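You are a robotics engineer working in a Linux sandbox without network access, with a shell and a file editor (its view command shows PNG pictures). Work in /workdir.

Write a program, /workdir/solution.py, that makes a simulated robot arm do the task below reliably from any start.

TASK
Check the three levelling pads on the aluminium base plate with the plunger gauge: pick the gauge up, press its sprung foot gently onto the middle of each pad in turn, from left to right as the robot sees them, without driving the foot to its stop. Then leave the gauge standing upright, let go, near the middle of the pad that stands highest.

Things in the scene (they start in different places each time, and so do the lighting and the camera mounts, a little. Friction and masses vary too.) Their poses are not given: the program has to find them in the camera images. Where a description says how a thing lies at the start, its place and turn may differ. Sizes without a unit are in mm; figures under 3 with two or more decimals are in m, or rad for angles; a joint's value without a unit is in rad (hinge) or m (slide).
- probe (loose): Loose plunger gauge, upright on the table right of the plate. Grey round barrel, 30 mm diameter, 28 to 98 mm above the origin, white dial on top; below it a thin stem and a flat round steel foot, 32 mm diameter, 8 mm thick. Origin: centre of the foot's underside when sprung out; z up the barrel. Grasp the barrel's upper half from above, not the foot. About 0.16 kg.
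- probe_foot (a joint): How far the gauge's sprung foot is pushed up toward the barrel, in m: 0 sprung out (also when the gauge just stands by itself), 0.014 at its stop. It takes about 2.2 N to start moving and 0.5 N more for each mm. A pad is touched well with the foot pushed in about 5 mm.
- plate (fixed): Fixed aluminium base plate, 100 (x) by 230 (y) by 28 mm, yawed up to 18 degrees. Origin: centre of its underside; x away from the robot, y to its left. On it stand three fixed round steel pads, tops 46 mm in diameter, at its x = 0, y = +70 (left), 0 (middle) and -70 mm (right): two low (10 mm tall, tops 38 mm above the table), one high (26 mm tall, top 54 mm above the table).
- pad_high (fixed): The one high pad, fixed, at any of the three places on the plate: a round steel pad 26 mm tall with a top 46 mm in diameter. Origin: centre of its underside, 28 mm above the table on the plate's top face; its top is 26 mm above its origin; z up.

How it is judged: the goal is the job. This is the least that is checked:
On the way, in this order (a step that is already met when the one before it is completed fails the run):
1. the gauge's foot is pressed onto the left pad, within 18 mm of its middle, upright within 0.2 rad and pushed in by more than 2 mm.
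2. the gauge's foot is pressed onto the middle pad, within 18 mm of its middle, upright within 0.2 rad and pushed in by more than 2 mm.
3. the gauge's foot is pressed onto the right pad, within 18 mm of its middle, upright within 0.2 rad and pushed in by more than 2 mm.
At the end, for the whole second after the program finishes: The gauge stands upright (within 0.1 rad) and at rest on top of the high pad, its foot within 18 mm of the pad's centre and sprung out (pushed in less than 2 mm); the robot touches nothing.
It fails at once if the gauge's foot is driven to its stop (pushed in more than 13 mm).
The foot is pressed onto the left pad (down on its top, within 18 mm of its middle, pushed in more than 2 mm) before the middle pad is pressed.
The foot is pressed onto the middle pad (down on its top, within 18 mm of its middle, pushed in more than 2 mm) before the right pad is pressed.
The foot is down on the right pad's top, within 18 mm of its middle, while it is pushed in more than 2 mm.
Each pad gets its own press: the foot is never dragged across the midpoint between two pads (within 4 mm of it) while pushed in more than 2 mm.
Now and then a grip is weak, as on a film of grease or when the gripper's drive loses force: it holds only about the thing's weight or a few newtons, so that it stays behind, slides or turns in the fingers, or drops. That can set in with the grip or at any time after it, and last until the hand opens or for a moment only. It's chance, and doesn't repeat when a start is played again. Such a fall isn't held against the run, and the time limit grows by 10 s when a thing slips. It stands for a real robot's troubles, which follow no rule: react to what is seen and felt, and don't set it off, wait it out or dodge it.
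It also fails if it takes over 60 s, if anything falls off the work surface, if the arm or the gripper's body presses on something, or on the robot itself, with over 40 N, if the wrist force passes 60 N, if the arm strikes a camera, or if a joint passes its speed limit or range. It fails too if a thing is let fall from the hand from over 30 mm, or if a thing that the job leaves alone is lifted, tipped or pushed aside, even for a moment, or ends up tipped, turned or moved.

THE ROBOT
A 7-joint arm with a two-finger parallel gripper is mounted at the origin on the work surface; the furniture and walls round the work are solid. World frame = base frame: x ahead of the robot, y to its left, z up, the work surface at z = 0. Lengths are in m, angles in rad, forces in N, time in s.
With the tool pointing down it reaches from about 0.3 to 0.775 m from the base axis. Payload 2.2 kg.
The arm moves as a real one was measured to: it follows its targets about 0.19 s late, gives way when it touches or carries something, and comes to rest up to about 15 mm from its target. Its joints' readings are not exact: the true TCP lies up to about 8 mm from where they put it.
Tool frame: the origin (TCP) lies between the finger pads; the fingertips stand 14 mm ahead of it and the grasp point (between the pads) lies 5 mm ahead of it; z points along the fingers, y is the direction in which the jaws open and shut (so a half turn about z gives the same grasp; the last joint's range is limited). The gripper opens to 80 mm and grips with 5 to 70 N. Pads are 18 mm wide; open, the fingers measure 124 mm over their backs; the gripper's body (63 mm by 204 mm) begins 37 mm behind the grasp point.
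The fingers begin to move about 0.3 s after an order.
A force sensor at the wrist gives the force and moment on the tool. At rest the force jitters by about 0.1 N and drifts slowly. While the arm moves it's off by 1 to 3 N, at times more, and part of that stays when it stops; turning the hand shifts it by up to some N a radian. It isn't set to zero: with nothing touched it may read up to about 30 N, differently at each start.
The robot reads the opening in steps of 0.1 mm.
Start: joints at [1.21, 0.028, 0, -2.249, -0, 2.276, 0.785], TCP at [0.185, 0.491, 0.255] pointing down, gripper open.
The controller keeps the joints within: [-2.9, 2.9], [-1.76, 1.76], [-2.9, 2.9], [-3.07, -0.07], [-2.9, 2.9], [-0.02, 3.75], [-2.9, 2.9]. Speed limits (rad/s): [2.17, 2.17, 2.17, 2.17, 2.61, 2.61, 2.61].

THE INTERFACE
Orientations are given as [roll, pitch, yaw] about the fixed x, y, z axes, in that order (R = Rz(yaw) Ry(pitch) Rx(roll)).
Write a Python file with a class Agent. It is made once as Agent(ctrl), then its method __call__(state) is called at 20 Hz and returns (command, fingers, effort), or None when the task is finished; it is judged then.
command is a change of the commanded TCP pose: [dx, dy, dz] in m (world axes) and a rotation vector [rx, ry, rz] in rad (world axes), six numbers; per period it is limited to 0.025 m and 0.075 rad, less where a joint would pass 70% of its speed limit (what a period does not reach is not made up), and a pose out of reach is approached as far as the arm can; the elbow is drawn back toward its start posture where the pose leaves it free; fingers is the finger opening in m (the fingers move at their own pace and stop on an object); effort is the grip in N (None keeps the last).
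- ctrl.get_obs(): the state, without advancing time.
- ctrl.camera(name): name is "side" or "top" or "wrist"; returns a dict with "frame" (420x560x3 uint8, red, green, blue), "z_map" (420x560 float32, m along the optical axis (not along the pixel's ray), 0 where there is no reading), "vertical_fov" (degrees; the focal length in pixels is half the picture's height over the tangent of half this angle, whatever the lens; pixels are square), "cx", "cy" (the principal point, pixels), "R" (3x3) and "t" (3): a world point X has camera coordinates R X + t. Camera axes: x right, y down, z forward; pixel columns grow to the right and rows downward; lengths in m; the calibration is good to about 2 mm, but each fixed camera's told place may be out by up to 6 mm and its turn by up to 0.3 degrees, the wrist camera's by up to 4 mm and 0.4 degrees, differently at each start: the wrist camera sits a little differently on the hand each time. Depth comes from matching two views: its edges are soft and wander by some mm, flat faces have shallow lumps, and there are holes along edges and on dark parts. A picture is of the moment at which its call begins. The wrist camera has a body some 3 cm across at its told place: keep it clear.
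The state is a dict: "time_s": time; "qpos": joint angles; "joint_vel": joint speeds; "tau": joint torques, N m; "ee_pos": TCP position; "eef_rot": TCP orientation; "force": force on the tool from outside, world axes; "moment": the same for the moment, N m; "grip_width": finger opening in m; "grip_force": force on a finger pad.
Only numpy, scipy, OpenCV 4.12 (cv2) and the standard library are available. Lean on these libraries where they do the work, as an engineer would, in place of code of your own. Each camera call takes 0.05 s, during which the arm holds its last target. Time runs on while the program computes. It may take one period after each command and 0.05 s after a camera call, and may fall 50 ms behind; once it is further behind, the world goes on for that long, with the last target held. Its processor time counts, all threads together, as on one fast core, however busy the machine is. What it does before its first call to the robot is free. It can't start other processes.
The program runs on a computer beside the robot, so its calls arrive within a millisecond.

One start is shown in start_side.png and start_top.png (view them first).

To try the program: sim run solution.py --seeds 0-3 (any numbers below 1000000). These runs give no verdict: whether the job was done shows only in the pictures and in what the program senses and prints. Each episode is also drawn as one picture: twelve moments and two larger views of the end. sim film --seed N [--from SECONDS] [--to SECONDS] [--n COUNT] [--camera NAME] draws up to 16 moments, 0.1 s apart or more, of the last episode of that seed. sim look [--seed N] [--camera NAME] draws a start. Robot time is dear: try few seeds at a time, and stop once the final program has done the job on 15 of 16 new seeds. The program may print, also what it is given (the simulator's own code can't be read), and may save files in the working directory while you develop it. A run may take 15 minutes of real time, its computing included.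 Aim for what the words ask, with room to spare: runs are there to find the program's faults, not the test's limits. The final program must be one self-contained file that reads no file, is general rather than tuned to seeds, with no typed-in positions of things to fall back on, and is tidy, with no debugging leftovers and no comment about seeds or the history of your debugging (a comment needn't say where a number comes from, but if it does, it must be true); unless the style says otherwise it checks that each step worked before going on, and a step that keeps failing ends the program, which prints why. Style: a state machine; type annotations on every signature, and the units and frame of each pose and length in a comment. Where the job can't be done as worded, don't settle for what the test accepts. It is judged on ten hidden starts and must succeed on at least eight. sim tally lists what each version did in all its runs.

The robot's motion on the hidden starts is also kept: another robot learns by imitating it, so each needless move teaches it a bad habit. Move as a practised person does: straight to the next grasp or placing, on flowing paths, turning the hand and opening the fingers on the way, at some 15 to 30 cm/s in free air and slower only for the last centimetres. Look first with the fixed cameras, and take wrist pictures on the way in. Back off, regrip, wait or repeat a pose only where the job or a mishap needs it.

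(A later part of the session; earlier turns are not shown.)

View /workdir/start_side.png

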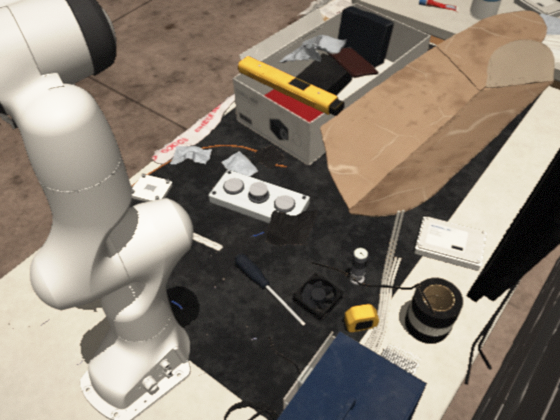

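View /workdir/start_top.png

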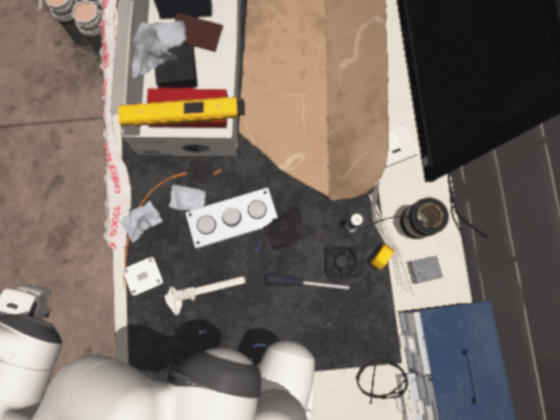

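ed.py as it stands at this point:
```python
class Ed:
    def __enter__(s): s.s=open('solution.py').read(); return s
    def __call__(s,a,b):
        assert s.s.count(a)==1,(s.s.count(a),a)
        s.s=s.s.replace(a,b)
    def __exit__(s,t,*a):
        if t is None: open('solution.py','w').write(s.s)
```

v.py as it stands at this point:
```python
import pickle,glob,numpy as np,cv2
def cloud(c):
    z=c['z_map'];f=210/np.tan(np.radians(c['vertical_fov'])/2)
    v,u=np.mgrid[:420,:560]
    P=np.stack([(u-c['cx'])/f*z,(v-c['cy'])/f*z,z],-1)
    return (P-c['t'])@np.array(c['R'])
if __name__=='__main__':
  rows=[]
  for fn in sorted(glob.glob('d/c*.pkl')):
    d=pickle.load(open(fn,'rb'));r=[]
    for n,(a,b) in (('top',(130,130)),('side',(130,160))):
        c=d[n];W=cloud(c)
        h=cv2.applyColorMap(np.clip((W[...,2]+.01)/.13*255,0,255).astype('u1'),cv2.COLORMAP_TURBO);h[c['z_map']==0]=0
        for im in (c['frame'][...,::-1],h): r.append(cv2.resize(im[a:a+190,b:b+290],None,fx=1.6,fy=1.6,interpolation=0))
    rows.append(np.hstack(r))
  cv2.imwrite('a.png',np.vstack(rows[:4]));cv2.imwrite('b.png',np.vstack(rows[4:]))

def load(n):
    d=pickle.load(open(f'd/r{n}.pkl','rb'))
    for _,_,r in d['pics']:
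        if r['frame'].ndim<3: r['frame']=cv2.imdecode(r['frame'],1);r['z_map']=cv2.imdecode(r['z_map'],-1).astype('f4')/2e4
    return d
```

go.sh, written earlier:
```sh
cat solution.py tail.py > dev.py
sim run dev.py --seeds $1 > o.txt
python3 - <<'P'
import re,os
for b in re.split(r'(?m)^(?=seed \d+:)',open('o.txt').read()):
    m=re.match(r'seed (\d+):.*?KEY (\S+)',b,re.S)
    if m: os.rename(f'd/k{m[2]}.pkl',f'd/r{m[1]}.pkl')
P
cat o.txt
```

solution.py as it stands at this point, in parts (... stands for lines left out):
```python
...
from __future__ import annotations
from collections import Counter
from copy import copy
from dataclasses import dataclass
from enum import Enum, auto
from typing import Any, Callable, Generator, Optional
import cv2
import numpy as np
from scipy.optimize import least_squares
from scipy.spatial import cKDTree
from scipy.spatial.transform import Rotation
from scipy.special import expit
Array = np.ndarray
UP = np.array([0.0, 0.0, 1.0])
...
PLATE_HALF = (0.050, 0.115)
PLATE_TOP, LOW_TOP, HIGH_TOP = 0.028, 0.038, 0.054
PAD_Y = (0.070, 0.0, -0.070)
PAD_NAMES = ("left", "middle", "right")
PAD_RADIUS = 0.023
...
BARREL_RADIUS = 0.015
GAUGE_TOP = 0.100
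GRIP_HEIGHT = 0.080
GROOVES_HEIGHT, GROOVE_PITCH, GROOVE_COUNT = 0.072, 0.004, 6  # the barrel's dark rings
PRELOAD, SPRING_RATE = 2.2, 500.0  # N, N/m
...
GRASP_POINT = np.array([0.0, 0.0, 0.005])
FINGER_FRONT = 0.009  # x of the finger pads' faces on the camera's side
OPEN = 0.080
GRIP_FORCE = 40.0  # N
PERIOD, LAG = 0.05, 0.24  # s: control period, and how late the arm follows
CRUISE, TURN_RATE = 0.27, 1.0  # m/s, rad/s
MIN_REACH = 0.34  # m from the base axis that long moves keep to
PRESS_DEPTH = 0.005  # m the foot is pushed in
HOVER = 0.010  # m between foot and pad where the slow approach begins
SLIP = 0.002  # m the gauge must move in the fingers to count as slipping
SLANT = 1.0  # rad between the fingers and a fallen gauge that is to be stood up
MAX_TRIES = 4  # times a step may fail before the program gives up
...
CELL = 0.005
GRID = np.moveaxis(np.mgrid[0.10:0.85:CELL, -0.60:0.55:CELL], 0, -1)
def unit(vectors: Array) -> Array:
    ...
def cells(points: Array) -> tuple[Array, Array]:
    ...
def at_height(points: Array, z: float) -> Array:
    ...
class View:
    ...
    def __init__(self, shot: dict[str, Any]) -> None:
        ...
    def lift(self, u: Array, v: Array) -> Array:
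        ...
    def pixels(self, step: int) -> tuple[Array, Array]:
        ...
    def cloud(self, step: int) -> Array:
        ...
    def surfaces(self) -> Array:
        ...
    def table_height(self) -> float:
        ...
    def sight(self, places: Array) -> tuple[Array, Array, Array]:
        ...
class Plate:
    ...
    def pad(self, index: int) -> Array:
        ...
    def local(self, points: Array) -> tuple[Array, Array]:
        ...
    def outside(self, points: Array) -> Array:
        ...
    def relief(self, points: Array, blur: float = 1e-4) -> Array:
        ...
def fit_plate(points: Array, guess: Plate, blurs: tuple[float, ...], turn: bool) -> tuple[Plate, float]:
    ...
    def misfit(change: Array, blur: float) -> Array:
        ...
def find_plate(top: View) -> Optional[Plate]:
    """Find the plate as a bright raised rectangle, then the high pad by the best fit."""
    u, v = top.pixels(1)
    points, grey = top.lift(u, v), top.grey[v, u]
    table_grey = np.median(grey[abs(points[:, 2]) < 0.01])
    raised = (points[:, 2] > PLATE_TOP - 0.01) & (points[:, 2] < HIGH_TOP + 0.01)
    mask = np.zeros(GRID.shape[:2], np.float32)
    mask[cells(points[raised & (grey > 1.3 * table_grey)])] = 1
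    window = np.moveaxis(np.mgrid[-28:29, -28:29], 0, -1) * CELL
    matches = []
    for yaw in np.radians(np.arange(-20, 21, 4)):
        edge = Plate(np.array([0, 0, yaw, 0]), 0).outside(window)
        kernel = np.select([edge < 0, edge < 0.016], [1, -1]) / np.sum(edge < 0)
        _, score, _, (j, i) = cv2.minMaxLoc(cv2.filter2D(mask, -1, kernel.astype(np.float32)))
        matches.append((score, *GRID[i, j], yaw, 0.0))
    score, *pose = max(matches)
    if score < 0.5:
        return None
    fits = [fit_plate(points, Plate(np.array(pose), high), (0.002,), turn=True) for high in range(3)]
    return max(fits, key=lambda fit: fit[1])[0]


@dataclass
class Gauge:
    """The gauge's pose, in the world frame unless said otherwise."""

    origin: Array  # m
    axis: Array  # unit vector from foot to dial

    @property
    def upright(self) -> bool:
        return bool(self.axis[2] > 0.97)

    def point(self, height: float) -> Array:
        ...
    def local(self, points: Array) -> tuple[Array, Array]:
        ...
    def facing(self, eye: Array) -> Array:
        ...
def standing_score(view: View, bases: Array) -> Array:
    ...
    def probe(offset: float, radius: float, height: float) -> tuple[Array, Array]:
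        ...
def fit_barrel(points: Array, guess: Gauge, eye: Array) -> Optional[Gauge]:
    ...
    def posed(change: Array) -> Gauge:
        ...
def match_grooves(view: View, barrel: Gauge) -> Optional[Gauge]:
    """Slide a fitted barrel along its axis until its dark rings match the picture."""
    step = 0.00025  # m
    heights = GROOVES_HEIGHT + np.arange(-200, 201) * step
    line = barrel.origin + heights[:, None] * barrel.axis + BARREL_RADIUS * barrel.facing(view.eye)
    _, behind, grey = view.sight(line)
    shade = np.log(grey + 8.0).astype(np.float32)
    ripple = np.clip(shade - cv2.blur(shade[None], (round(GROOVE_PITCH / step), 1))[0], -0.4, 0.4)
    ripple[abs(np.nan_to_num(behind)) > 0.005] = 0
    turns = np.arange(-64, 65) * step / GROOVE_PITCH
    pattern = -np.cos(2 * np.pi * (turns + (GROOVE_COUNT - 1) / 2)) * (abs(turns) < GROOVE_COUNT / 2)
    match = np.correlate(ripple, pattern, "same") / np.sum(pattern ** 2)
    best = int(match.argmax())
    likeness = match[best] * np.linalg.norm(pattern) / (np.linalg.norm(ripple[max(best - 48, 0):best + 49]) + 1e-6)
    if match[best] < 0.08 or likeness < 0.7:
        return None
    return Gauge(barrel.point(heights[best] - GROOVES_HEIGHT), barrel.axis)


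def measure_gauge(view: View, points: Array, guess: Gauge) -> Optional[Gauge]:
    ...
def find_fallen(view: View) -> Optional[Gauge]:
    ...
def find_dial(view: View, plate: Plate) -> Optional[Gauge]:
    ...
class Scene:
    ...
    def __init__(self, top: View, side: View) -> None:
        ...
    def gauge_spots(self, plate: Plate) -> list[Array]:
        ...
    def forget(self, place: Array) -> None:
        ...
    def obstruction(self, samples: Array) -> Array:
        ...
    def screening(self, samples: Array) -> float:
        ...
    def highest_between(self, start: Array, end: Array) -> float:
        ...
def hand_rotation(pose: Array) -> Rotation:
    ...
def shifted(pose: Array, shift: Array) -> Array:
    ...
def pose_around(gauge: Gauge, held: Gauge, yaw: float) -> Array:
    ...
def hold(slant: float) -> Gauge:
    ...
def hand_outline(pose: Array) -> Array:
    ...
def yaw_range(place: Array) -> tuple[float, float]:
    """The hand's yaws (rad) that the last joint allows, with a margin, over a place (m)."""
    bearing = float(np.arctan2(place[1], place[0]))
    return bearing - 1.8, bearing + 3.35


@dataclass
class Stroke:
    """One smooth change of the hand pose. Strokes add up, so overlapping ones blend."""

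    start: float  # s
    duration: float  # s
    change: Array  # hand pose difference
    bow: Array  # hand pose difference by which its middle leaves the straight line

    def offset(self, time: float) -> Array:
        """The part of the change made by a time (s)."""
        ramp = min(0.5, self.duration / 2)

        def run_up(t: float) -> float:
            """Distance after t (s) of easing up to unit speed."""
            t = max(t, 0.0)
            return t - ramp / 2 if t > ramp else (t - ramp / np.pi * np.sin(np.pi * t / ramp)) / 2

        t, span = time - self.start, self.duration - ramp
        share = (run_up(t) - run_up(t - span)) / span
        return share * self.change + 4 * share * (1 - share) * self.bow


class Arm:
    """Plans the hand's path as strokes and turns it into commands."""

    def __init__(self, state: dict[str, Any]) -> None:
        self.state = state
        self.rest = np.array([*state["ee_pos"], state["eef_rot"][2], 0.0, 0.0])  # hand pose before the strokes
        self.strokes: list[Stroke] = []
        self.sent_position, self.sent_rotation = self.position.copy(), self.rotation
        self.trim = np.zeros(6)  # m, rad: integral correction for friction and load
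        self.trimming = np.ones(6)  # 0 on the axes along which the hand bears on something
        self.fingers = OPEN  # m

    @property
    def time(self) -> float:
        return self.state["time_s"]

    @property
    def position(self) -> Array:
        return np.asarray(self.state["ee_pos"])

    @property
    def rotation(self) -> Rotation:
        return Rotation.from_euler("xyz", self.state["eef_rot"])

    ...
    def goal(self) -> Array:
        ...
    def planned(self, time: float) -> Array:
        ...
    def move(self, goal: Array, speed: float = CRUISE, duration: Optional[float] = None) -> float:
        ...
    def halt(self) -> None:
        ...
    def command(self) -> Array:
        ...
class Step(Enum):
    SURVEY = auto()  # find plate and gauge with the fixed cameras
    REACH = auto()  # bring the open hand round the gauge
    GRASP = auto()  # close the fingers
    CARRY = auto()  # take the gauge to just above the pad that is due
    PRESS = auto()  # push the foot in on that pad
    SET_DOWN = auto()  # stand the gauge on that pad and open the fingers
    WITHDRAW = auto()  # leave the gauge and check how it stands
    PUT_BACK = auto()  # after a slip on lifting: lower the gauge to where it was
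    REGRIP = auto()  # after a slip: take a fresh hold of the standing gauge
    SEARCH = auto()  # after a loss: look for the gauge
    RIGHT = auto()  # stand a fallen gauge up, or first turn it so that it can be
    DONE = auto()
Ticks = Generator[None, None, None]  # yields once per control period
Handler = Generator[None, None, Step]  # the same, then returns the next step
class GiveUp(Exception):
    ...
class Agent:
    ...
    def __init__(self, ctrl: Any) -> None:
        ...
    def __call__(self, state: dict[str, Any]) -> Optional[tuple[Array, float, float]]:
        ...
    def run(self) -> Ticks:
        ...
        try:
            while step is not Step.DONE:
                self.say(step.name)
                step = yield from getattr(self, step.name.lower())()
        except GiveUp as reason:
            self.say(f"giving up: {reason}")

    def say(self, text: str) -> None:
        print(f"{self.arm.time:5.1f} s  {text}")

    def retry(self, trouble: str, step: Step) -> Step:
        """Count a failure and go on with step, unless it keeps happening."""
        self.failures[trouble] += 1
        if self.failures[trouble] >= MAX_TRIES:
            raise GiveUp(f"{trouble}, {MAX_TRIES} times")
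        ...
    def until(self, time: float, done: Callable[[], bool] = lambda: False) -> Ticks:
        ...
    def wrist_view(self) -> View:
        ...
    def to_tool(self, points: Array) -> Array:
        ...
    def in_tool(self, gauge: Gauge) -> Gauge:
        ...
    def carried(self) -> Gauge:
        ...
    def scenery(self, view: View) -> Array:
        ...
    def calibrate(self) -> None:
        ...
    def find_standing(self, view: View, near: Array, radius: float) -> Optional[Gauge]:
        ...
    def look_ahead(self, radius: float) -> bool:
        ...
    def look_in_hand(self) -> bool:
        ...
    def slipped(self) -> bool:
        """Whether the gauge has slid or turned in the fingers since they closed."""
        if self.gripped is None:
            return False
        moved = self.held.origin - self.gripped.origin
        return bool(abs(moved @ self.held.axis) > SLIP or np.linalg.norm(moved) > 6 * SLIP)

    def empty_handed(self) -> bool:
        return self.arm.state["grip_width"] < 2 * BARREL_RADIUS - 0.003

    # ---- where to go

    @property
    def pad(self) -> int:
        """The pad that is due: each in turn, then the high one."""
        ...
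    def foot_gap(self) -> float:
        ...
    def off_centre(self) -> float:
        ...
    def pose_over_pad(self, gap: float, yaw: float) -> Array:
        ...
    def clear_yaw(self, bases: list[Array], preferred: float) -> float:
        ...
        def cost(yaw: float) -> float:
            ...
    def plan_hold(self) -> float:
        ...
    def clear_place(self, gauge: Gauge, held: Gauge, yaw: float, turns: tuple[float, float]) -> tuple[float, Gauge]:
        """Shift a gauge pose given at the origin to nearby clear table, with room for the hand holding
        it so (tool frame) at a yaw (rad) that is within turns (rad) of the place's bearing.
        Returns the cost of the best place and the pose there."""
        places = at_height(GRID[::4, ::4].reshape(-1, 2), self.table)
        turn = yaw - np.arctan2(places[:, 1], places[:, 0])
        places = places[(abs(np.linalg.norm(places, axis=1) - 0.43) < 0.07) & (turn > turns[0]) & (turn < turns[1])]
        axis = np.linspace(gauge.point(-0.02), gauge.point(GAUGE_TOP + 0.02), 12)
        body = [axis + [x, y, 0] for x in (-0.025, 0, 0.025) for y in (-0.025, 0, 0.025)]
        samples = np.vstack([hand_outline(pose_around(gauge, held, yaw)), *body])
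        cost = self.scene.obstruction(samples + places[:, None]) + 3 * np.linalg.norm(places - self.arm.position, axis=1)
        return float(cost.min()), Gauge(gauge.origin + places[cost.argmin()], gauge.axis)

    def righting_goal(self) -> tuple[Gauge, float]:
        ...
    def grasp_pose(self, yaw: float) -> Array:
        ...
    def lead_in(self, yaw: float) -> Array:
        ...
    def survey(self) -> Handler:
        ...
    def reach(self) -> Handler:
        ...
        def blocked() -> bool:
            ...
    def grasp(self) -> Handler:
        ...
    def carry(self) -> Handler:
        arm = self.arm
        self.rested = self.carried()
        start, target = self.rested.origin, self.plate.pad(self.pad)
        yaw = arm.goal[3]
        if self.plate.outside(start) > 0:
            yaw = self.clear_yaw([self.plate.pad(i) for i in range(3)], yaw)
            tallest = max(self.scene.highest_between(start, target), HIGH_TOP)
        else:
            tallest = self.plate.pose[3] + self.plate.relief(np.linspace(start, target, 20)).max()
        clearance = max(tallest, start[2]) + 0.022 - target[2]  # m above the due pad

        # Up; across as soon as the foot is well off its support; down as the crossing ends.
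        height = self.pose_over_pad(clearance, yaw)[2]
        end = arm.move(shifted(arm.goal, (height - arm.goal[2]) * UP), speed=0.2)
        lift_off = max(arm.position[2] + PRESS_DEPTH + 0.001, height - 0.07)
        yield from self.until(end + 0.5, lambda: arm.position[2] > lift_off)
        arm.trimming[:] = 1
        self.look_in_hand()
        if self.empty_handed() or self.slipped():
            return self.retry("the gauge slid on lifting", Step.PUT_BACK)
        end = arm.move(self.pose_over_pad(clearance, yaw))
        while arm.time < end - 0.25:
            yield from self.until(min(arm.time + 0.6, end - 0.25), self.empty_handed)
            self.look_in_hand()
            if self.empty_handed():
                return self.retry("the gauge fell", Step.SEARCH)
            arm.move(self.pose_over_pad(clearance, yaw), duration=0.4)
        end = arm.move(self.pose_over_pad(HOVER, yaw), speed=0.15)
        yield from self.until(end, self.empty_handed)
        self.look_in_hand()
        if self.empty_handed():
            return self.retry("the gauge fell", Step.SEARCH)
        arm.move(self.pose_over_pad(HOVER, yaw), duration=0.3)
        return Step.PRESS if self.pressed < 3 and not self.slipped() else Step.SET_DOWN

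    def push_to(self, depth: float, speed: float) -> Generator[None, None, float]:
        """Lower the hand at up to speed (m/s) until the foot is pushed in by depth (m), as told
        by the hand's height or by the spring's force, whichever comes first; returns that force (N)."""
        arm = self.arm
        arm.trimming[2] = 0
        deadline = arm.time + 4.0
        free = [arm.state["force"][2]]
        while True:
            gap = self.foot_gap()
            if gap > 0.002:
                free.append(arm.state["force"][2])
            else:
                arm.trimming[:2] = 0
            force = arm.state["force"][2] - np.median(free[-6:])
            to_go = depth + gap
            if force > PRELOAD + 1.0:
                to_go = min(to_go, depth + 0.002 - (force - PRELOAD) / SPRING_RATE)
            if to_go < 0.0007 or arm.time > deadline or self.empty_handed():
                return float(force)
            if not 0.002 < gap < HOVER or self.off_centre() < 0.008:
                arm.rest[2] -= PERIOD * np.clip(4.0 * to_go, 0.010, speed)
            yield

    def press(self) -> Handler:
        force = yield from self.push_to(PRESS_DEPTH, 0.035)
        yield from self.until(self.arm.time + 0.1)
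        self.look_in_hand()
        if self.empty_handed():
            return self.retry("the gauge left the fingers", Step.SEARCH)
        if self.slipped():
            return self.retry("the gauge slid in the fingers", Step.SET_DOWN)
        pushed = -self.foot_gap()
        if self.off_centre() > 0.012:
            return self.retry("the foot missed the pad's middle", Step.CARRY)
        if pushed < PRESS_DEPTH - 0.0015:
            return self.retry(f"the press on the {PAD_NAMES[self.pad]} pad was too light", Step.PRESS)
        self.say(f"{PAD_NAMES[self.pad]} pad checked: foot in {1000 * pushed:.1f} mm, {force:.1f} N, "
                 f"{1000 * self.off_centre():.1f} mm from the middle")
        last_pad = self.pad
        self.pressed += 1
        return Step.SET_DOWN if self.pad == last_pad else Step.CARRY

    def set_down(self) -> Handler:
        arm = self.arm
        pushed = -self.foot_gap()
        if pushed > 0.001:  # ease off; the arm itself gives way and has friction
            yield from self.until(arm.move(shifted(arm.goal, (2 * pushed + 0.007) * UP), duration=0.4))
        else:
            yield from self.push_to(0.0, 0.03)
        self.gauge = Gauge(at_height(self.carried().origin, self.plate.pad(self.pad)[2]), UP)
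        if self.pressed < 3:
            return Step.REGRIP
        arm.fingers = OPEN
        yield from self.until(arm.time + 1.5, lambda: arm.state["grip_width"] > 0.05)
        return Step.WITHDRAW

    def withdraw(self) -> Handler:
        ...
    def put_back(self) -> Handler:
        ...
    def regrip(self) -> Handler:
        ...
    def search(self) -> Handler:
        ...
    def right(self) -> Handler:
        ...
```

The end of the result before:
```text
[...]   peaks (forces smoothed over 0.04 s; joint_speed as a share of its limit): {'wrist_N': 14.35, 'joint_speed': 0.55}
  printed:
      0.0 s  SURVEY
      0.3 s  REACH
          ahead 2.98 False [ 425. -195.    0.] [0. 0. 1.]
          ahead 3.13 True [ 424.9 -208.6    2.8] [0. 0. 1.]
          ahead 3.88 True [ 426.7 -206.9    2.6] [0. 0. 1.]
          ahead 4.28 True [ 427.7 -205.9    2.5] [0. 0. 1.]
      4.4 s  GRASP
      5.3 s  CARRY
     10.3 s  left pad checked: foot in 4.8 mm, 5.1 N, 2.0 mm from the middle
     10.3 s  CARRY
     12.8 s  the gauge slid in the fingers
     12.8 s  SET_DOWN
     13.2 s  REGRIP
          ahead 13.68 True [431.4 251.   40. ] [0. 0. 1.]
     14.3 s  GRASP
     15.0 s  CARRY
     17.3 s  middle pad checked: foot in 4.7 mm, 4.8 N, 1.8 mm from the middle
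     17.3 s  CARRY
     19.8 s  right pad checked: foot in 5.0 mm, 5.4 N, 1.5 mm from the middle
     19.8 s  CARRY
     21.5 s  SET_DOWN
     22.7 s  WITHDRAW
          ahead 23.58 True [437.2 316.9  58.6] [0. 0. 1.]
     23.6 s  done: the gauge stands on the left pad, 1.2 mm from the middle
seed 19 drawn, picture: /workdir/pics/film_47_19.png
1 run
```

```bash
cd /workdir; cp solution.py old.py; python3 - <<'E'
from ed import Ed
with Ed() as rep:
    a=rep.s.index("    best = int(match.argmax())");b=rep.s.index("    return Gauge(barrel.point(heights[best]")
    rep.s=rep.s[:a]+'''    best = int(match.argmax())
    rings = heights[best] + (np.arange(GROOVE_COUNT) - (GROOVE_COUNT - 1) / 2) * GROOVE_PITCH
    darkness = -np.interp(rings, heights, ripple)
    if match[best] < 0.08 or darkness.min() < 0.3 * np.median(darkness):  # a ring missing leaves it in doubt
        return None
'''+rep.s[b:]
    rep('''        yield from self.until(self.arm.time + 0.1)
        self.look_in_hand()
''','''        yield from self.until(self.arm.time + 0.1)
        seen = self.look_in_hand()
''')
    rep('''        if self.slipped():
            return self.retry("the gauge slid in the fingers"''','''        if self.slipped() or not (seen or force > PRELOAD + 1.5):
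            return self.retry("the gauge slid in the fingers"''')
    rep('''    def time(self) -> float:
''','''    def time(self) -> float:
        """The latest state's time (s)."""
''')
    rep('''    def position(self) -> Array:
''','''    def position(self) -> Array:
        """The TCP's measured position (m)."""
''')
    rep('''    def rotation(self) -> Rotation:
''','''    def rotation(self) -> Rotation:
        """The measured rotation from tool axes to world axes."""
''')
    rep('''    def empty_handed(self) -> bool:
''','''    def empty_handed(self) -> bool:
        """Whether the fingers have closed further than the barrel would let them."""
''')
    rep('''    def upright(self) -> bool:
''','''    def upright(self) -> bool:
        """Whether it stands rather than lies."""
''')
    rep('''    def say(self, text: str) -> None:
''','''    def say(self, text: str) -> None:
        """Print a line of the job's log."""
''')
    rep('''        cost = self.scene.obstruction(samples + places[:, None]) + 3 * np.linalg.norm(places - self.arm.position, axis=1)
''','''        cost = self.scene.obstruction(samples + places[:, None])
        cost += 3 * np.linalg.norm(places - self.arm.position, axis=1)
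''')
    rep("        self.sent_position, self.sent_rotation = self.position.copy(), self.rotation\n","        self.sent_position, self.sent_rotation = self.position.copy(), self.rotation  # the commanded pose (m)\n")
    rep("        lift_off = max(arm.position[2] + PRESS_DEPTH + 0.001, height - 0.07)\n","        lift_off = max(arm.position[2] + PRESS_DEPTH + 0.001, height - 0.07)  # m, the TCP's z\n")
    rep("        height = self.pose_over_pad(clearance, yaw)[2]\n","        height = self.pose_over_pad(clearance, yaw)[2]  # m, the TCP's z\n")
    rep("        pushed = -self.foot_gap()\n        if self.off","        pushed = -self.foot_gap()  # m\n        if self.off")
    rep("        pushed = -self.foot_gap()\n        if pushed > 0.001","        pushed = -self.foot_gap()  # m\n        if pushed > 0.001")
    rep("        free = [arm.state[\"force\"][2]]\n","        free = [arm.state[\"force\"][2]]  # N, readings before the foot touches\n")
    rep("            if not 0.002 < gap < HOVER or self.off_centre() < 0.008:\n","            if not 0.002 < gap < HOVER or self.off_centre() < 0.008:  # touch down only once centred\n")
E
cat > t7.py <<'E'
from v import *
import solution as N, old as O, collections
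from solution import *
C=collections.Counter()
for fn in sorted(glob.glob('d/r*.pkl')):
    d=load(fn[3:-4])
    for n,st,c in d['pics'][3:]:
        R=Rotation.from_euler('xyz',st['eef_rot']);r=[]
        for M in(O,N):
            v=M.View(c)
            if .027<st['grip_width']<.031:
                P=v.cloud(3);x,y,z=R.inv().apply(P-st['ee_pos']).T;P=P[(abs(x)>.02)|(z>.018)|(abs(y)<.0125)]
                k='hand';g=M.measure_gauge(v,P,M.Gauge(st['ee_pos']+R.apply([0,0,.083]),R.apply([0,0,-1])))
            else: k='far';g=M.find_fallen(v);k+='' if g is None else ''
            r.append(g)
        C[k,r[0] is not None,r[1] is not None]+=1
        if (r[0] is None)!=(r[1] is None): print(fn,round(st['time_s'],1),k,[g and (g.origin.round(3),g.axis.round(1)) for g in r])
print(C)
E
python3 t7.py
```

```text
d/r13.pkl 7.5 far [(array([0.472, 0.04 , 0.016]), array([-0.9,  0. ,  0.5])), None]
d/r13.pkl 35.2 far [(array([0.383, 0.062, 0.   ]), array([-0.,  0.,  1.])), None]
d/r20.pkl 3.0 far [(array([ 0.41 , -0.2  ,  0.002]), array([-0.,  0.,  1.])), None]
d/r21.pkl 3.9 far [(array([ 0.411, -0.204, -0.001]), array([-0.,  0.,  1.])), None]
d/r21.pkl 23.1 far [(array([0.515, 0.09 , 0.057]), array([-0., -0.,  1.])), None]
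d/r7.pkl 3.8 far [(array([ 0.429, -0.183, -0.   ]), array([-0.,  0.,  1.])), None]
Counter({('hand', True, True): 231, ('far', False, False): 81, ('far', True, True): 17, ('hand', False, False): 7, ('far', True, False): 6})
```

```bash
cd /workdir; python3 - <<'E'
from v import *
L=load(3)['log'];t=np.array([l['time_s'] for l in L]);p=np.array([l['ee_pos'] for l in L])
tt=np.arange(0,t[-1],.2);P=np.array([np.interp(tt,t,p[:,i]) for i in range(3)]).T
print(' '.join('%.0f'%(100*v) for v in np.linalg.norm(np.diff(P,axis=0),axis=1)/.2))
E
sim run solution.py --seeds 100-107 | grep -v -E "  (CARRY|PRESS|GRASP|SURVEY|WITHDRAW|REACH|SET_DOWN)$|printed"
```

```text
0 0 0 7 22 28 28 28 28 28 27 27 25 25 26 21 15 10 14 13 7 2 2 2 1 0 1 1 8 18 17 10 3 2 1 2 11 17 9 2 3 13 21 17 9 12 11 7 2 1 1 1 0 0 0 8 16 10 19 26 29 30 23 24 13 7 7 2 3 3 2 0 1 0 3 5 4 17 14 3 2 3 1 1 1 1 0 6 10 11 19 7 2 3 3 1 1 1 0 1 2 0 0 0 4 15 12
seed 100: ran (20.52 s, 0.12 s of it while the program computed)
  peaks (forces smoothed over 0.04 s; joint_speed as a share of its limit): {'wrist_N': 3.7, 'joint_speed': 0.69}
     10.8 s  left pad checked: foot in 4.7 mm, 4.4 N, 2.3 mm from the middle
     13.3 s  middle pad checked: foot in 4.8 mm, 5.1 N, 0.6 mm from the middle
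     15.8 s  right pad checked: foot in 4.5 mm, 5.4 N, 1.2 mm from the middle
     19.2 s  done: the gauge stands on the middle pad, 0.7 mm from the middle
seed 101: ran (40.59 s, 0.14 s of it while the program computed)
  peaks (forces smoothed over 0.04 s; joint_speed as a share of its limit): {'wrist_N': 3.49, 'joint_speed': 0.53}
     11.8 s  left pad checked: foot in 4.5 mm, 5.0 N, 7.3 mm from the middle
     17.2 s  the press on the middle pad was too light
     21.4 s  middle pad checked: foot in 3.9 mm, 4.2 N, 9.0 mm from the middle
     26.7 s  the press on the right pad was too light
     30.9 s  the press on the right pad was too light
     35.0 s  the press on the right pad was too light
     39.2 s  giving up: the press on the right pad was too light, 4 times
seed 102: ran (21.41 s, 0.16 s of it while the program computed)
  peaks (forces smoothed over 0.04 s; joint_speed as a share of its limit): {'wrist_N': 4.17, 'joint_speed': 0.67}
     11.3 s  left pad checked: foot in 4.6 mm, 4.9 N, 3.7 mm from the middle
     14.1 s  middle pad checked: foot in 4.7 mm, 5.1 N, 0.9 mm from the middle
     16.7 s  right pad checked: foot in 4.6 mm, 5.5 N, 1.2 mm from the middle
     20.1 s  done: the gauge stands on the middle pad, 0.3 mm from the middle
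seed 103: ran (25.28 s, 0.13 s of it while the program computed)
  peaks (forces smoothed over 0.04 s; joint_speed as a share of its limit): {'wrist_N': 4.06, 'joint_speed': 0.71}
     10.8 s  REGRIP
     14.8 s  left pad checked: foot in 4.8 mm, 4.9 N, 2.5 mm from the middle
     17.5 s  middle pad checked: foot in 4.6 mm, 5.1 N, 2.7 mm from the middle
     20.1 s  right pad checked: foot in 4.4 mm, 5.4 N, 3.9 mm from the middle
     23.9 s  done: the gauge stands on the left pad, 1.6 mm from the middle
seed 104: ran (19.32 s, 0.12 s of it while the program computed)
  peaks (forces smoothed over 0.04 s; joint_speed as a share of its limit): {'wrist_N': 4.06, 'joint_speed': 0.65}
      9.3 s  left pad checked: foot in 4.9 mm, 5.1 N, 2.4 mm from the middle
     12.0 s  middle pad checked: foot in 4.7 mm, 5.0 N, 0.9 mm from the middle
     14.6 s  right pad checked: foot in 4.8 mm, 4.7 N, 1.0 mm from the middle
     18.0 s  done: the gauge stands on the middle pad, 1.4 mm from the middle
seed 105: ran (22.0 s, 0.15 s of it while the program computed)
  peaks (forces smoothed over 0.04 s; joint_speed as a share of its limit): {'wrist_N': 3.86, 'joint_speed': 0.67}
      9.9 s  REGRIP
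     13.7 s  left pad checked: foot in 4.6 mm, 4.6 N, 3.2 mm from the middle
     16.2 s  middle pad checked: foot in 4.9 mm, 4.5 N, 1.9 mm from the middle
     18.8 s  right pad checked: foot in 4.6 mm, 4.9 N, 2.5 mm from the middle
     20.6 s  done: the gauge stands on the right pad, 2.5 mm from the middle
seed 106: ran (20.37 s, 0.12 s of it while the program computed)
  peaks (forces smoothed over 0.04 s; joint_speed as a share of its limit): {'wrist_N': 4.65, 'joint_speed': 0.65}
     10.4 s  left pad checked: foot in 4.7 mm, 4.7 N, 2.0 mm from the middle
     12.9 s  middle pad checked: foot in 5.1 mm, 5.1 N, 0.6 mm from the middle
     15.6 s  right pad checked: foot in 4.8 mm, 5.4 N, 2.2 mm from the middle
     19.0 s  done: the gauge stands on the middle pad, 2.2 mm from the middle
seed 107: ran (21.4 s, 0.15 s of it while the program computed)
  peaks (forces smoothed over 0.04 s; joint_speed as a share of its limit): {'wrist_N': 4.15, 'joint_speed': 0.71}
     11.4 s  left pad checked: foot in 5.1 mm, 5.1 N, 2.1 mm from the middle
     13.9 s  middle pad checked: foot in 4.6 mm, 5.1 N, 2.2 mm from the middle
     16.3 s  right pad checked: foot in 4.9 mm, 4.9 N, 1.9 mm from the middle
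     20.1 s  done: the gauge stands on the left pad, 2.0 mm from the middle
seed 100 drawn, picture: /workdir/pics/film_55_100.png
seed 101 drawn, picture: /workdir/pics/film_55_101.png
seed 102 drawn, picture: /workdir/pics/film_55_102.png
seed 103 drawn, picture: /workdir/pics/film_55_103.png
seed 104 drawn, picture: /workdir/pics/film_55_104.png
seed 105 drawn, picture: /workdir/pics/film_55_105.png
seed 106 drawn, picture: /workdir/pics/film_55_106.png
seed 107 drawn, picture: /workdir/pics/film_55_107.png
8 run
```

```bash
cd /workdir; bash go.sh 101,103,105 > /dev/null; awk '/^seed 10/{n=0} n++<26' o.txt | cut -c1-170; python3 - <<'E'
from v import *
np.set_printoptions(linewidth=200,suppress=True)
for l in load(101)['log'][:330:8]: print('%.1f'%l['time_s'],l['ee_pos'].round(3),l['ref'].round(3)[:4],l['qpos'].round(2),l['trim'].round(3),l['force'].round(1))
E
```

```text
seed 101: ran (21.44 s, 0.29 s of it while the program computed)
  peaks (forces smoothed over 0.04 s; joint_speed as a share of its limit): {'wrist_N': 4.06, 'joint_speed': 0.53}
  printed:
      0.0 s  SURVEY
      0.3 s  REACH
          ahead 2.68 False [ 455. -250.    0.] [0. 0. 1.]
          ahead 2.83 False [ 455. -250.    0.] [0. 0. 1.]
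          ahead 2.98 False [ 455. -250.    0.] [0. 0. 1.]
          ahead 3.13 False [ 455. -250.    0.] [0. 0. 1.]
          ahead 3.28 False [ 455. -250.    0.] [0. 0. 1.]
          ahead 3.43 False [ 455. -250.    0.] [0. 0. 1.]
          ahead 3.58 False [ 455. -250.    0.] [0. 0. 1.]
          ahead 3.73 True [ 457.2 -250.1    4.1] [0. 0. 1.]
          ahead 4.43 True [ 457.8 -248.5    4.6] [0. 0. 1.]
          ahead 4.83 True [ 458.4 -247.7    4.9] [0. 0. 1.]
      6.3 s  GRASP
          hand 7.13 True [-9.4 -2.2 85.9] [ 0.01  0.03 -1.  ] plate [530.8 225.9 145.8  -1.3] gap -32.5 g 29.4 22 yaw 2.80
      7.1 s  CARRY
          hand 7.53 True [-9.5 -2.8 85.8] [ 0.01  0.04 -1.  ] plate [530.8 225.9 145.8  -1.3] gap -26.1 g 28.9 40 yaw 2.80
          hand 8.13 False [-9.5 -2.8 85.8] [ 0.01  0.04 -1.  ] plate [530.8 225.9 145.8  -1.3] gap 41.0 g 28.9 40 yaw 2.80
          hand 8.73 True [-9.4 -3.  85.8] [ 0.01  0.04 -1.  ] plate [530.8 225.9 145.8  -1.3] gap 38.6 g 28.9 40 yaw 2.80
          hand 9.33 True [-9.3 -2.9 85.8] [ 0.    0.04 -1.  ] plate [536.1 220.5 145.8   2.8] gap 43.0 g 28.9 40 yaw 2.80
          hand 9.83 True [-9.3 -2.7 85.8] [ 0.    0.03 -1.  ] plate [533.5 220.  145.8   4.2] gap 45.9 g 28.9 40 yaw 2.80
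          hand 10.38 True [-9.3 -2.5 85.9] [ 0.    0.03 -1.  ] plate [534.6 221.2 145.8   4.4] gap 18.9 g 28.9 40 yaw 2.80
     10.4 s  PRESS
          hand 11.83 True [-9.5 -2.9 85.8] [ 0.01  0.04 -1.  ] plate [536.6 221.  145.8   4.2] gap -4.8 g 28.9 40 yaw 2.80
seed 103: ran (27.17 s, 0.27 s of it while the program computed)
  peaks (forces smoothed over 0.04 s; joint_speed as a share of its limit): {'wrist_N': 5.5, 'joint_speed': 0.71}
  printed:
      0.0 s  SURVEY
      0.3 s  REACH
          ahead 3.32 True [ 296.1 -333.6    1.8] [0. 0. 1.]
          ahead 4.22 True [ 298.5 -332.8    2. ] [0. 0. 1.]
          ahead 4.62 True [ 299.1 -332.6    1.8] [0. 0. 1.]
      6.1 s  GRASP
          hand 6.92 True [ 0.2 -1.7 88.3] [ 0.02  0.02 -1.  ] plate [524.3  89.9 252.5  -0.1] gap -52.8 g 29.6 30 yaw 2.40
      6.9 s  CARRY
          hand 7.62 True [ 0.  -2.  88.3] [ 0.02  0.02 -1.  ] plate [524.3  89.9 252.5  -0.1] gap -8.9 g 29.3 40 yaw 2.40
          hand 8.22 True [ 0.1 -1.9 88.3] [ 0.02  0.02 -1.  ] plate [524.3  89.9 252.5  -0.1] gap 56.5 g 29.3 40 yaw 2.40
          hand 8.82 True [ 0.1 -2.2 88.3] [ 0.02  0.03 -1.  ] plate [524.3  89.9 252.5  -0.1] gap 57.3 g 29.3 40 yaw 2.40
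          hand 9.42 True [ 0.1 -1.8 88.3] [ 0.02  0.02 -1.  ] plate [531.6  70.  252.5   0.6] gap 56.5 g 29.3 40 yaw 2.40
          hand 9.87 True [ 0.1 -2.2 88.3] [ 0.02  0.03 -1.  ] plate [530.6  72.  252.5   2. ] gap 55.6 g 29.3 40 yaw 2.40
          hand 10.52 True [ 0.1 -2.1 88.3] [ 0.02  0.02 -1.  ] plate [528.9  73.1 252.5   2.7] gap 14.1 g 29.3 40 yaw 2.40
     10.5 s  PRESS
          hand 11.77 True [-1.3 -1.  92.5] [ 0.03  0.01 -1.  ] plate [528.2  73.6 252.5   2.4] gap -8.7 g 29.3 40 yaw 2.40
     11.8 s  the gauge slid in the fingers
     11.8 s  SET_DOWN
     12.2 s  REGRIP
          ahead 12.62 True [521.3 145.5  56. ] [0. 0. 1.]
     13.1 s  GRASP
          hand 13.82 True [-0.4 -0.1 85.8] [ 0.02 -0.   -1.  ] plate [528.3  73.6 252.5   2.4] gap -0.3 g 29.4 30 yaw 2.40
     13.8 s  CARRY
seed 105: ran (19.04 s, 0.24 s of it while the program computed)
  peaks (forces smoothed over 0.04 s; joint_speed as a share of its limit): {'wrist_N': 4.01, 'joint_speed': 0.67}
  printed:
      0.0 s  SURVEY
      0.3 s  REACH
          ahead 2.93 True [ 394.1 -187.2    4.5] [0. 0. 1.]
          ahead 3.73 True [ 394.9 -186.6    3.5] [0. 0. 1.]
          ahead 4.13 True [ 395.8 -185.8    3.2] [0. 0. 1.]
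      4.6 s  GRASP
          hand 5.43 True [ 0.7  1.6 81.9] [ 0.01 -0.02 -1.  ] plate [478.6 227.6  18.6   1. ] gap -35.6 g 29.6 30 yaw 2.70
      5.4 s  CARRY
          hand 6.13 True [ 0.6  1.8 81.9] [ 0.   -0.02 -1.  ] plate [478.6 227.6  18.6   1. ] gap 4.8 g 29.3 40 yaw 2.70
          hand 6.73 True [ 0.5  1.4 81.9] [ 0.01 -0.01 -1.  ] plate [478.6 227.6  18.6   1. ] gap 71.5 g 29.3 40 yaw 2.70
          hand 7.33 True [ 0.4  2.  81.9] [ 0.01 -0.02 -1.  ] plate [478.6 227.6  18.6   1. ] gap 71.4 g 29.3 40 yaw 2.70
          hand 7.93 True [ 0.5  2.  82.2] [ 0.01 -0.02 -1.  ] plate [479.2 212.8  18.6   4. ] gap 75.2 g 29.3 40 yaw 2.70
          hand 8.23 True [ 0.6  1.8 81.9] [ 0.01 -0.02 -1.  ] plate [478.9 213.7  18.6   5. ] gap 73.7 g 29.3 40 yaw 2.70
          hand 9.13 True [ 0.5  1.4 82.2] [ 0.01 -0.01 -1.  ] plate [477.8 215.3  18.6   4.5] gap 12.7 g 29.3 40 yaw 2.70
      9.1 s  PRESS
          hand 10.53 True [ 0.7  2.  81.9] [ 0.   -0.02 -1.  ] plate [477.  215.8  18.6   4.3] gap -4.6 g 29.3 40 yaw 2.70
     10.5 s  left pad checked: foot in 4.6 mm, 4.2 N, 2.7 mm from the middle
     10.5 s  CARRY
          hand 10.98 True [ 0.4  1.7 82.2] [ 0.01 -0.02 -1.  ] plate [477.4 215.8  18.6   4.5] gap 3.0 g 29.3 40 yaw 2.70
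          hand 11.33 True [ 0.6  1.7 82.2] [ 0.01 -0.02 -1.  ] plate [477.9 215.3  18.6   4.6] gap 17.1 g 29.3 40 yaw 2.70
          hand 11.73 True [ 0.6  1.5 82.2] [ 0.   -0.02 -1.  ] plate [478.8 214.4  18.6   3.8] gap 12.3 g 29.3 40 yaw 2.70
     11.7 s  PRESS
          hand 13.13 True [ 0.3  1.5 81.9] [ 0.01 -0.02 -1.  ] plate [478.1 214.6  18.6   3.5] gap -4.5 g 29.3 40 yaw 2.70
seed 101 drawn, picture: /workdir/pics/film_58_101.png
seed 103 drawn, picture: /workdir/pics/film_58_103.png
seed 105 drawn, picture: /workdir/pics/film_58_105.png
3 run
0.0 [0.185 0.492 0.255] [0.185 0.492 0.255 1.21 ] [ 1.21  0.03  0.   -2.25  0.    2.28  0.79] [ 0. -0.  0. -0.  0.  0.] [ 12.2 -20.4  -5.4]
0.7 [0.187 0.49  0.255] [0.186 0.49  0.255 1.212] [ 1.21  0.03 -0.   -2.25 -0.    2.28  0.78] [ 0.    -0.     0.    -0.001  0.     0.   ] [ 11.7 -19.5  -5.9]
1.1 [0.223 0.424 0.239] [0.211 0.427 0.246 1.355] [ 1.15 -0.06 -0.07 -2.4  -0.    2.31  0.51] [-0. -0.  0.  0. -0. -0.] [  9.9 -21.2  -4.5]
1.5 [0.262 0.319 0.227] [0.248 0.327 0.232 1.579] [ 1.06 -0.23 -0.18 -2.62 -0.06  2.36  0.13] [-0.001  0.     0.     0.001 -0.001 -0.   ] [ 11.  -23.5  -5.4]
1.9 [0.295 0.215 0.214] [0.283 0.226 0.218 1.803] [ 0.92 -0.36 -0.31 -2.77 -0.17  2.39 -0.26] [-0.001  0.     0.001  0.002 -0.002 -0.001] [  8.8 -23.3  -3.8]
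2.3 [0.326 0.11  0.201] [0.316 0.124 0.204 2.026] [ 0.77 -0.43 -0.49 -2.85 -0.32  2.41 -0.68] [-0.001  0.001  0.001  0.003 -0.002 -0.001] [  8.  -23.5  -5.9]
2.7 [0.348 0.01  0.189] [0.346 0.022 0.19  2.25 ] [ 0.65 -0.43 -0.7  -2.85 -0.43  2.45 -1.14] [-0.002  0.001  0.001  0.004 -0.003 -0.001] [ 10.2 -23.3  -4.5]
3.3 [ 0.376 -0.117  0.173] [ 0.388 -0.134  0.169  2.586] [ 0.64 -0.28 -1.01 -2.72 -0.39  2.53 -1.8 ] [-0.001  0.001  0.001  0.003 -0.003 -0.   ] [  8.9 -26.3  -5. ]
3.9 [ 0.398 -0.188  0.16 ] [ 0.413 -0.235  0.155  2.8  ] [ 0.81  0.   -1.26 -2.58  0.04  2.56 -2.41] [ 0.002 -0.002 -0.001 -0.015 -0.005  0.023] [  9.8 -26.4  -4.5]
4.3 [ 0.416 -0.192  0.149] [ 0.419 -0.237  0.145  2.8  ] [ 0.62  0.13 -1.03 -2.54  0.26  2.6  -2.59] [ 0.005 -0.006 -0.002 -0.022 -0.007  0.047] [  9.2 -26.   -5.8]
4.7 [ 0.444 -0.206  0.101] [ 0.452 -0.248  0.097  2.8  ] [ 0.33  0.35 -0.71 -2.41  0.46  2.63 -2.74] [ 0.007 -0.009 -0.003 -0.022 -0.007  0.059] [  9.8 -27.1  -5.6]
5.2 [ 0.455 -0.213  0.089] [ 0.458 -0.248  0.09   2.8  ] [ 0.2   0.39 -0.59 -2.36  0.46  2.65 -2.75] [ 0.012 -0.016 -0.003 -0.016 -0.016  0.083] [  9.5 -26.3  -5.3]
5.6 [ 0.459 -0.221  0.087] [ 0.458 -0.248  0.09   2.8  ] [ 0.11  0.39 -0.51 -2.34  0.41  2.66 -2.75] [ 0.013 -0.023 -0.001 -0.017 -0.019  0.096] [  9.9 -26.4  -5.7]
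6.0 [ 0.459 -0.23   0.086] [ 0.458 -0.248  0.09   2.8  ] [ 0.02  0.39 -0.45 -2.33  0.36  2.66 -2.75] [ 0.012 -0.03   0.001 -0.016 -0.021  0.09 ] [  9.4 -26.5  -5.8]
6.4 [ 0.459 -0.236  0.089] [ 0.458 -0.248  0.09   2.8  ] [-0.05  0.38 -0.4  -2.33  0.32  2.66 -2.72] [ 0.012 -0.032  0.002 -0.017 -0.021  0.079] [ 10.  -26.3  -5.4]
6.8 [ 0.459 -0.236  0.09 ] [ 0.458 -0.248  0.09   2.8  ] [-0.1   0.37 -0.35 -2.33  0.27  2.66 -2.69] [ 0.011 -0.032  0.002 -0.018 -0.021  0.075] [ 10.1 -26.1  -5.5]
7.2 [ 0.46  -0.237  0.09 ] [ 0.458 -0.248  0.09   2.8  ] [-0.15  0.36 -0.3  -2.33  0.23  2.67 -2.66] [ 0.01  -0.032  0.002 -0.019 -0.02   0.075] [  9.8 -26.3  -5.9]
7.7 [ 0.465 -0.239  0.115] [ 0.458 -0.248  0.116  2.8  ] [-0.17  0.3  -0.29 -2.33  0.16  2.64 -2.6 ] [ 0.01  -0.032  0.002 -0.018 -0.02   0.075] [  9.6 -25.2  -6.5]
8.1 [ 0.47  -0.209  0.164] [ 0.461 -0.226  0.163  2.8  ] [-0.17  0.17 -0.24 -2.36  0.08  2.54 -2.49] [ 0.009 -0.032  0.003 -0.017 -0.018  0.074] [  9.1 -26.9  -6.9]
8.5 [ 0.479 -0.089  0.16 ] [ 0.472 -0.111  0.163  2.8  ] [-0.07  0.11 -0.11 -2.44  0.05  2.54 -2.24] [ 0.008 -0.032  0.003 -0.017 -0.018  0.074] [  9.9 -27.   -8. ]
9.0 [0.483 0.031 0.162] [0.484 0.01  0.163 2.8  ] [ 0.05  0.1   0.01 -2.45  0.04  2.54 -1.99] [ 0.008 -0.032  0.003 -0.017 -0.018  0.074] [  9.3 -27.6  -7.5]
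9.4 [0.488 0.158 0.17 ] [0.496 0.131 0.163 2.8  ] [ 0.2   0.14  0.11 -2.37  0.02  2.54 -1.73] [ 0.008 -0.032  0.003 -0.017 -0.018  0.074] [  9.5 -25.2  -8.1]
9.8 [0.503 0.254 0.174] [0.51  0.234 0.166 2.8  ] [ 0.32  0.25  0.14 -2.2  -0.01  2.49 -1.55] [ 0.009 -0.032  0.002 -0.018 -0.017  0.074] [  9.1 -26.2  -3.8]
10.3 [0.508 0.302 0.157] [0.516 0.292 0.158 2.8  ] [ 0.39  0.36  0.14 -2.08 -0.03  2.46 -1.47] [ 0.012 -0.032  0.001 -0.022 -0.014  0.074] [ 10.2 -25.6  -7.3]
10.7 [0.513 0.299 0.138] [0.515 0.292 0.126 2.8  ] [ 0.41  0.41  0.12 -2.06 -0.03  2.47 -1.47] [ 0.016 -0.032  0.001 -0.018 -0.026  0.077] [ 10.2 -27.   -7. ]
11.1 [0.516 0.301 0.126] [0.516 0.293 0.116 2.8  ] [ 0.43  0.43  0.1  -2.06 -0.03  2.51 -1.47] [ 0.016 -0.032  0.001 -0.016 -0.032  0.08 ] [  9.5 -26.7  -3.4]
11.5 [0.517 0.301 0.125] [0.516 0.293 0.112 2.8  ] [ 0.44  0.44  0.09 -2.06 -0.03  2.52 -1.47] [ 0.016 -0.032  0.001 -0.016 -0.029  0.083] [  8.9 -26.4  -2.6]
12.0 [0.518 0.302 0.123] [0.516 0.293 0.11  2.8  ] [ 0.45  0.44  0.08 -2.06 -0.03  2.52 -1.47] [ 0.016 -0.032  0.001 -0.013 -0.024  0.085] [  8.9 -26.2  -1.7]
12.4 [0.525 0.304 0.142] [0.516 0.293 0.145 2.8  ] [ 0.45  0.42  0.08 -2.04 -0.03  2.5  -1.47] [ 0.015 -0.032  0.001 -0.013 -0.019  0.085] [  9.9 -25.7  -7.7]
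12.9 [0.538 0.251 0.145] [0.526 0.24  0.15  2.8  ] [ 0.4   0.38  0.04 -2.08 -0.01  2.49 -1.57] [ 0.013 -0.032  0.001 -0.012 -0.015  0.086] [  9.8 -26.9  -6.6]
13.3 [0.533 0.233 0.135] [0.529 0.224 0.133 2.8  ] [ 0.37  0.38  0.04 -2.11  0.    2.49 -1.61] [ 0.008 -0.032  0.002  0.002 -0.017  0.089] [ 10.  -25.9  -6.8]
13.7 [0.528 0.233 0.129] [0.527 0.224 0.129 2.8  ] [ 0.37  0.38  0.04 -2.13  0.02  2.52 -1.62] [ 0.006 -0.032  0.002  0.009 -0.023  0.089] [  9.8 -26.3  -7.1]
14.1 [0.527 0.233 0.128] [0.527 0.224 0.12  2.8  ] [ 0.37  0.38  0.04 -2.14  0.03  2.54 -1.63] [ 0.006 -0.032  0.002  0.011 -0.024  0.089] [  9.7 -26.4  -4.1]
14.5 [0.526 0.233 0.126] [0.527 0.224 0.113 2.8  ] [ 0.37  0.38  0.04 -2.15  0.03  2.56 -1.63] [ 0.006 -0.032  0.002  0.008 -0.02   0.089] [ 10.1 -25.8  -3.6]
14.9 [0.526 0.233 0.124] [0.527 0.224 0.108 2.8  ] [ 0.37  0.38  0.04 -2.15  0.03  2.56 -1.63] [ 0.006 -0.032  0.002  0.005 -0.014  0.088] [ 10.5 -25.4  -2. ]
15.4 [0.525 0.232 0.122] [0.527 0.224 0.107 2.8  ] [ 0.37  0.39  0.04 -2.15  0.03  2.56 -1.63] [ 0.006 -0.032  0.002  0.003 -0.01   0.088] [ 10.3 -25.7  -1.3]
15.8 [0.527 0.233 0.153] [0.527 0.224 0.156 2.8  ] [ 0.37  0.33  0.04 -2.15  0.03  2.5  -1.63] [ 0.006 -0.032  0.001  0.002 -0.008  0.088] [ 10.3 -26.3  -6.6]
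16.3 [0.539 0.171 0.161] [0.535 0.162 0.165 2.8  ] [ 0.3   0.29  0.   -2.18  0.05  2.48 -1.74] [ 0.005 -0.032  0.002  0.002 -0.006  0.088] [ 11.2 -27.   -7.2]
16.7 [0.533 0.161 0.153] [0.537 0.153 0.141 2.8  ] [ 0.29  0.29  0.   -2.2   0.05  2.48 -1.76] [ 0.006 -0.032  0.002  0.006 -0.015  0.09 ] [  9.8 -26.3  -6.9]
17.1 [0.534 0.161 0.144] [0.538 0.153 0.139 2.8  ] [ 0.29  0.31  0.   -2.2   0.05  2.51 -1.77] [ 0.01  -0.032  0.002  0.008 -0.023  0.089] [  9.6 -26.4  -6.8]
17.5 [0.536 0.161 0.144] [0.538 0.153 0.129 2.8  ] [ 0.29  0.31  0.   -2.2   0.05  2.53 -1.77] [ 0.01  -0.032  0.002  0.009 -0.024  0.088] [  9.4 -26.1  -4. ]
17.9 [0.537 0.162 0.139] [0.538 0.153 0.124 2.8  ] [ 0.29  0.32  0.   -2.2   0.05  2.54 -1.77] [ 0.01  -0.032  0.002  0.008 -0.02   0.088] [  9.  -26.4  -2. ]
```

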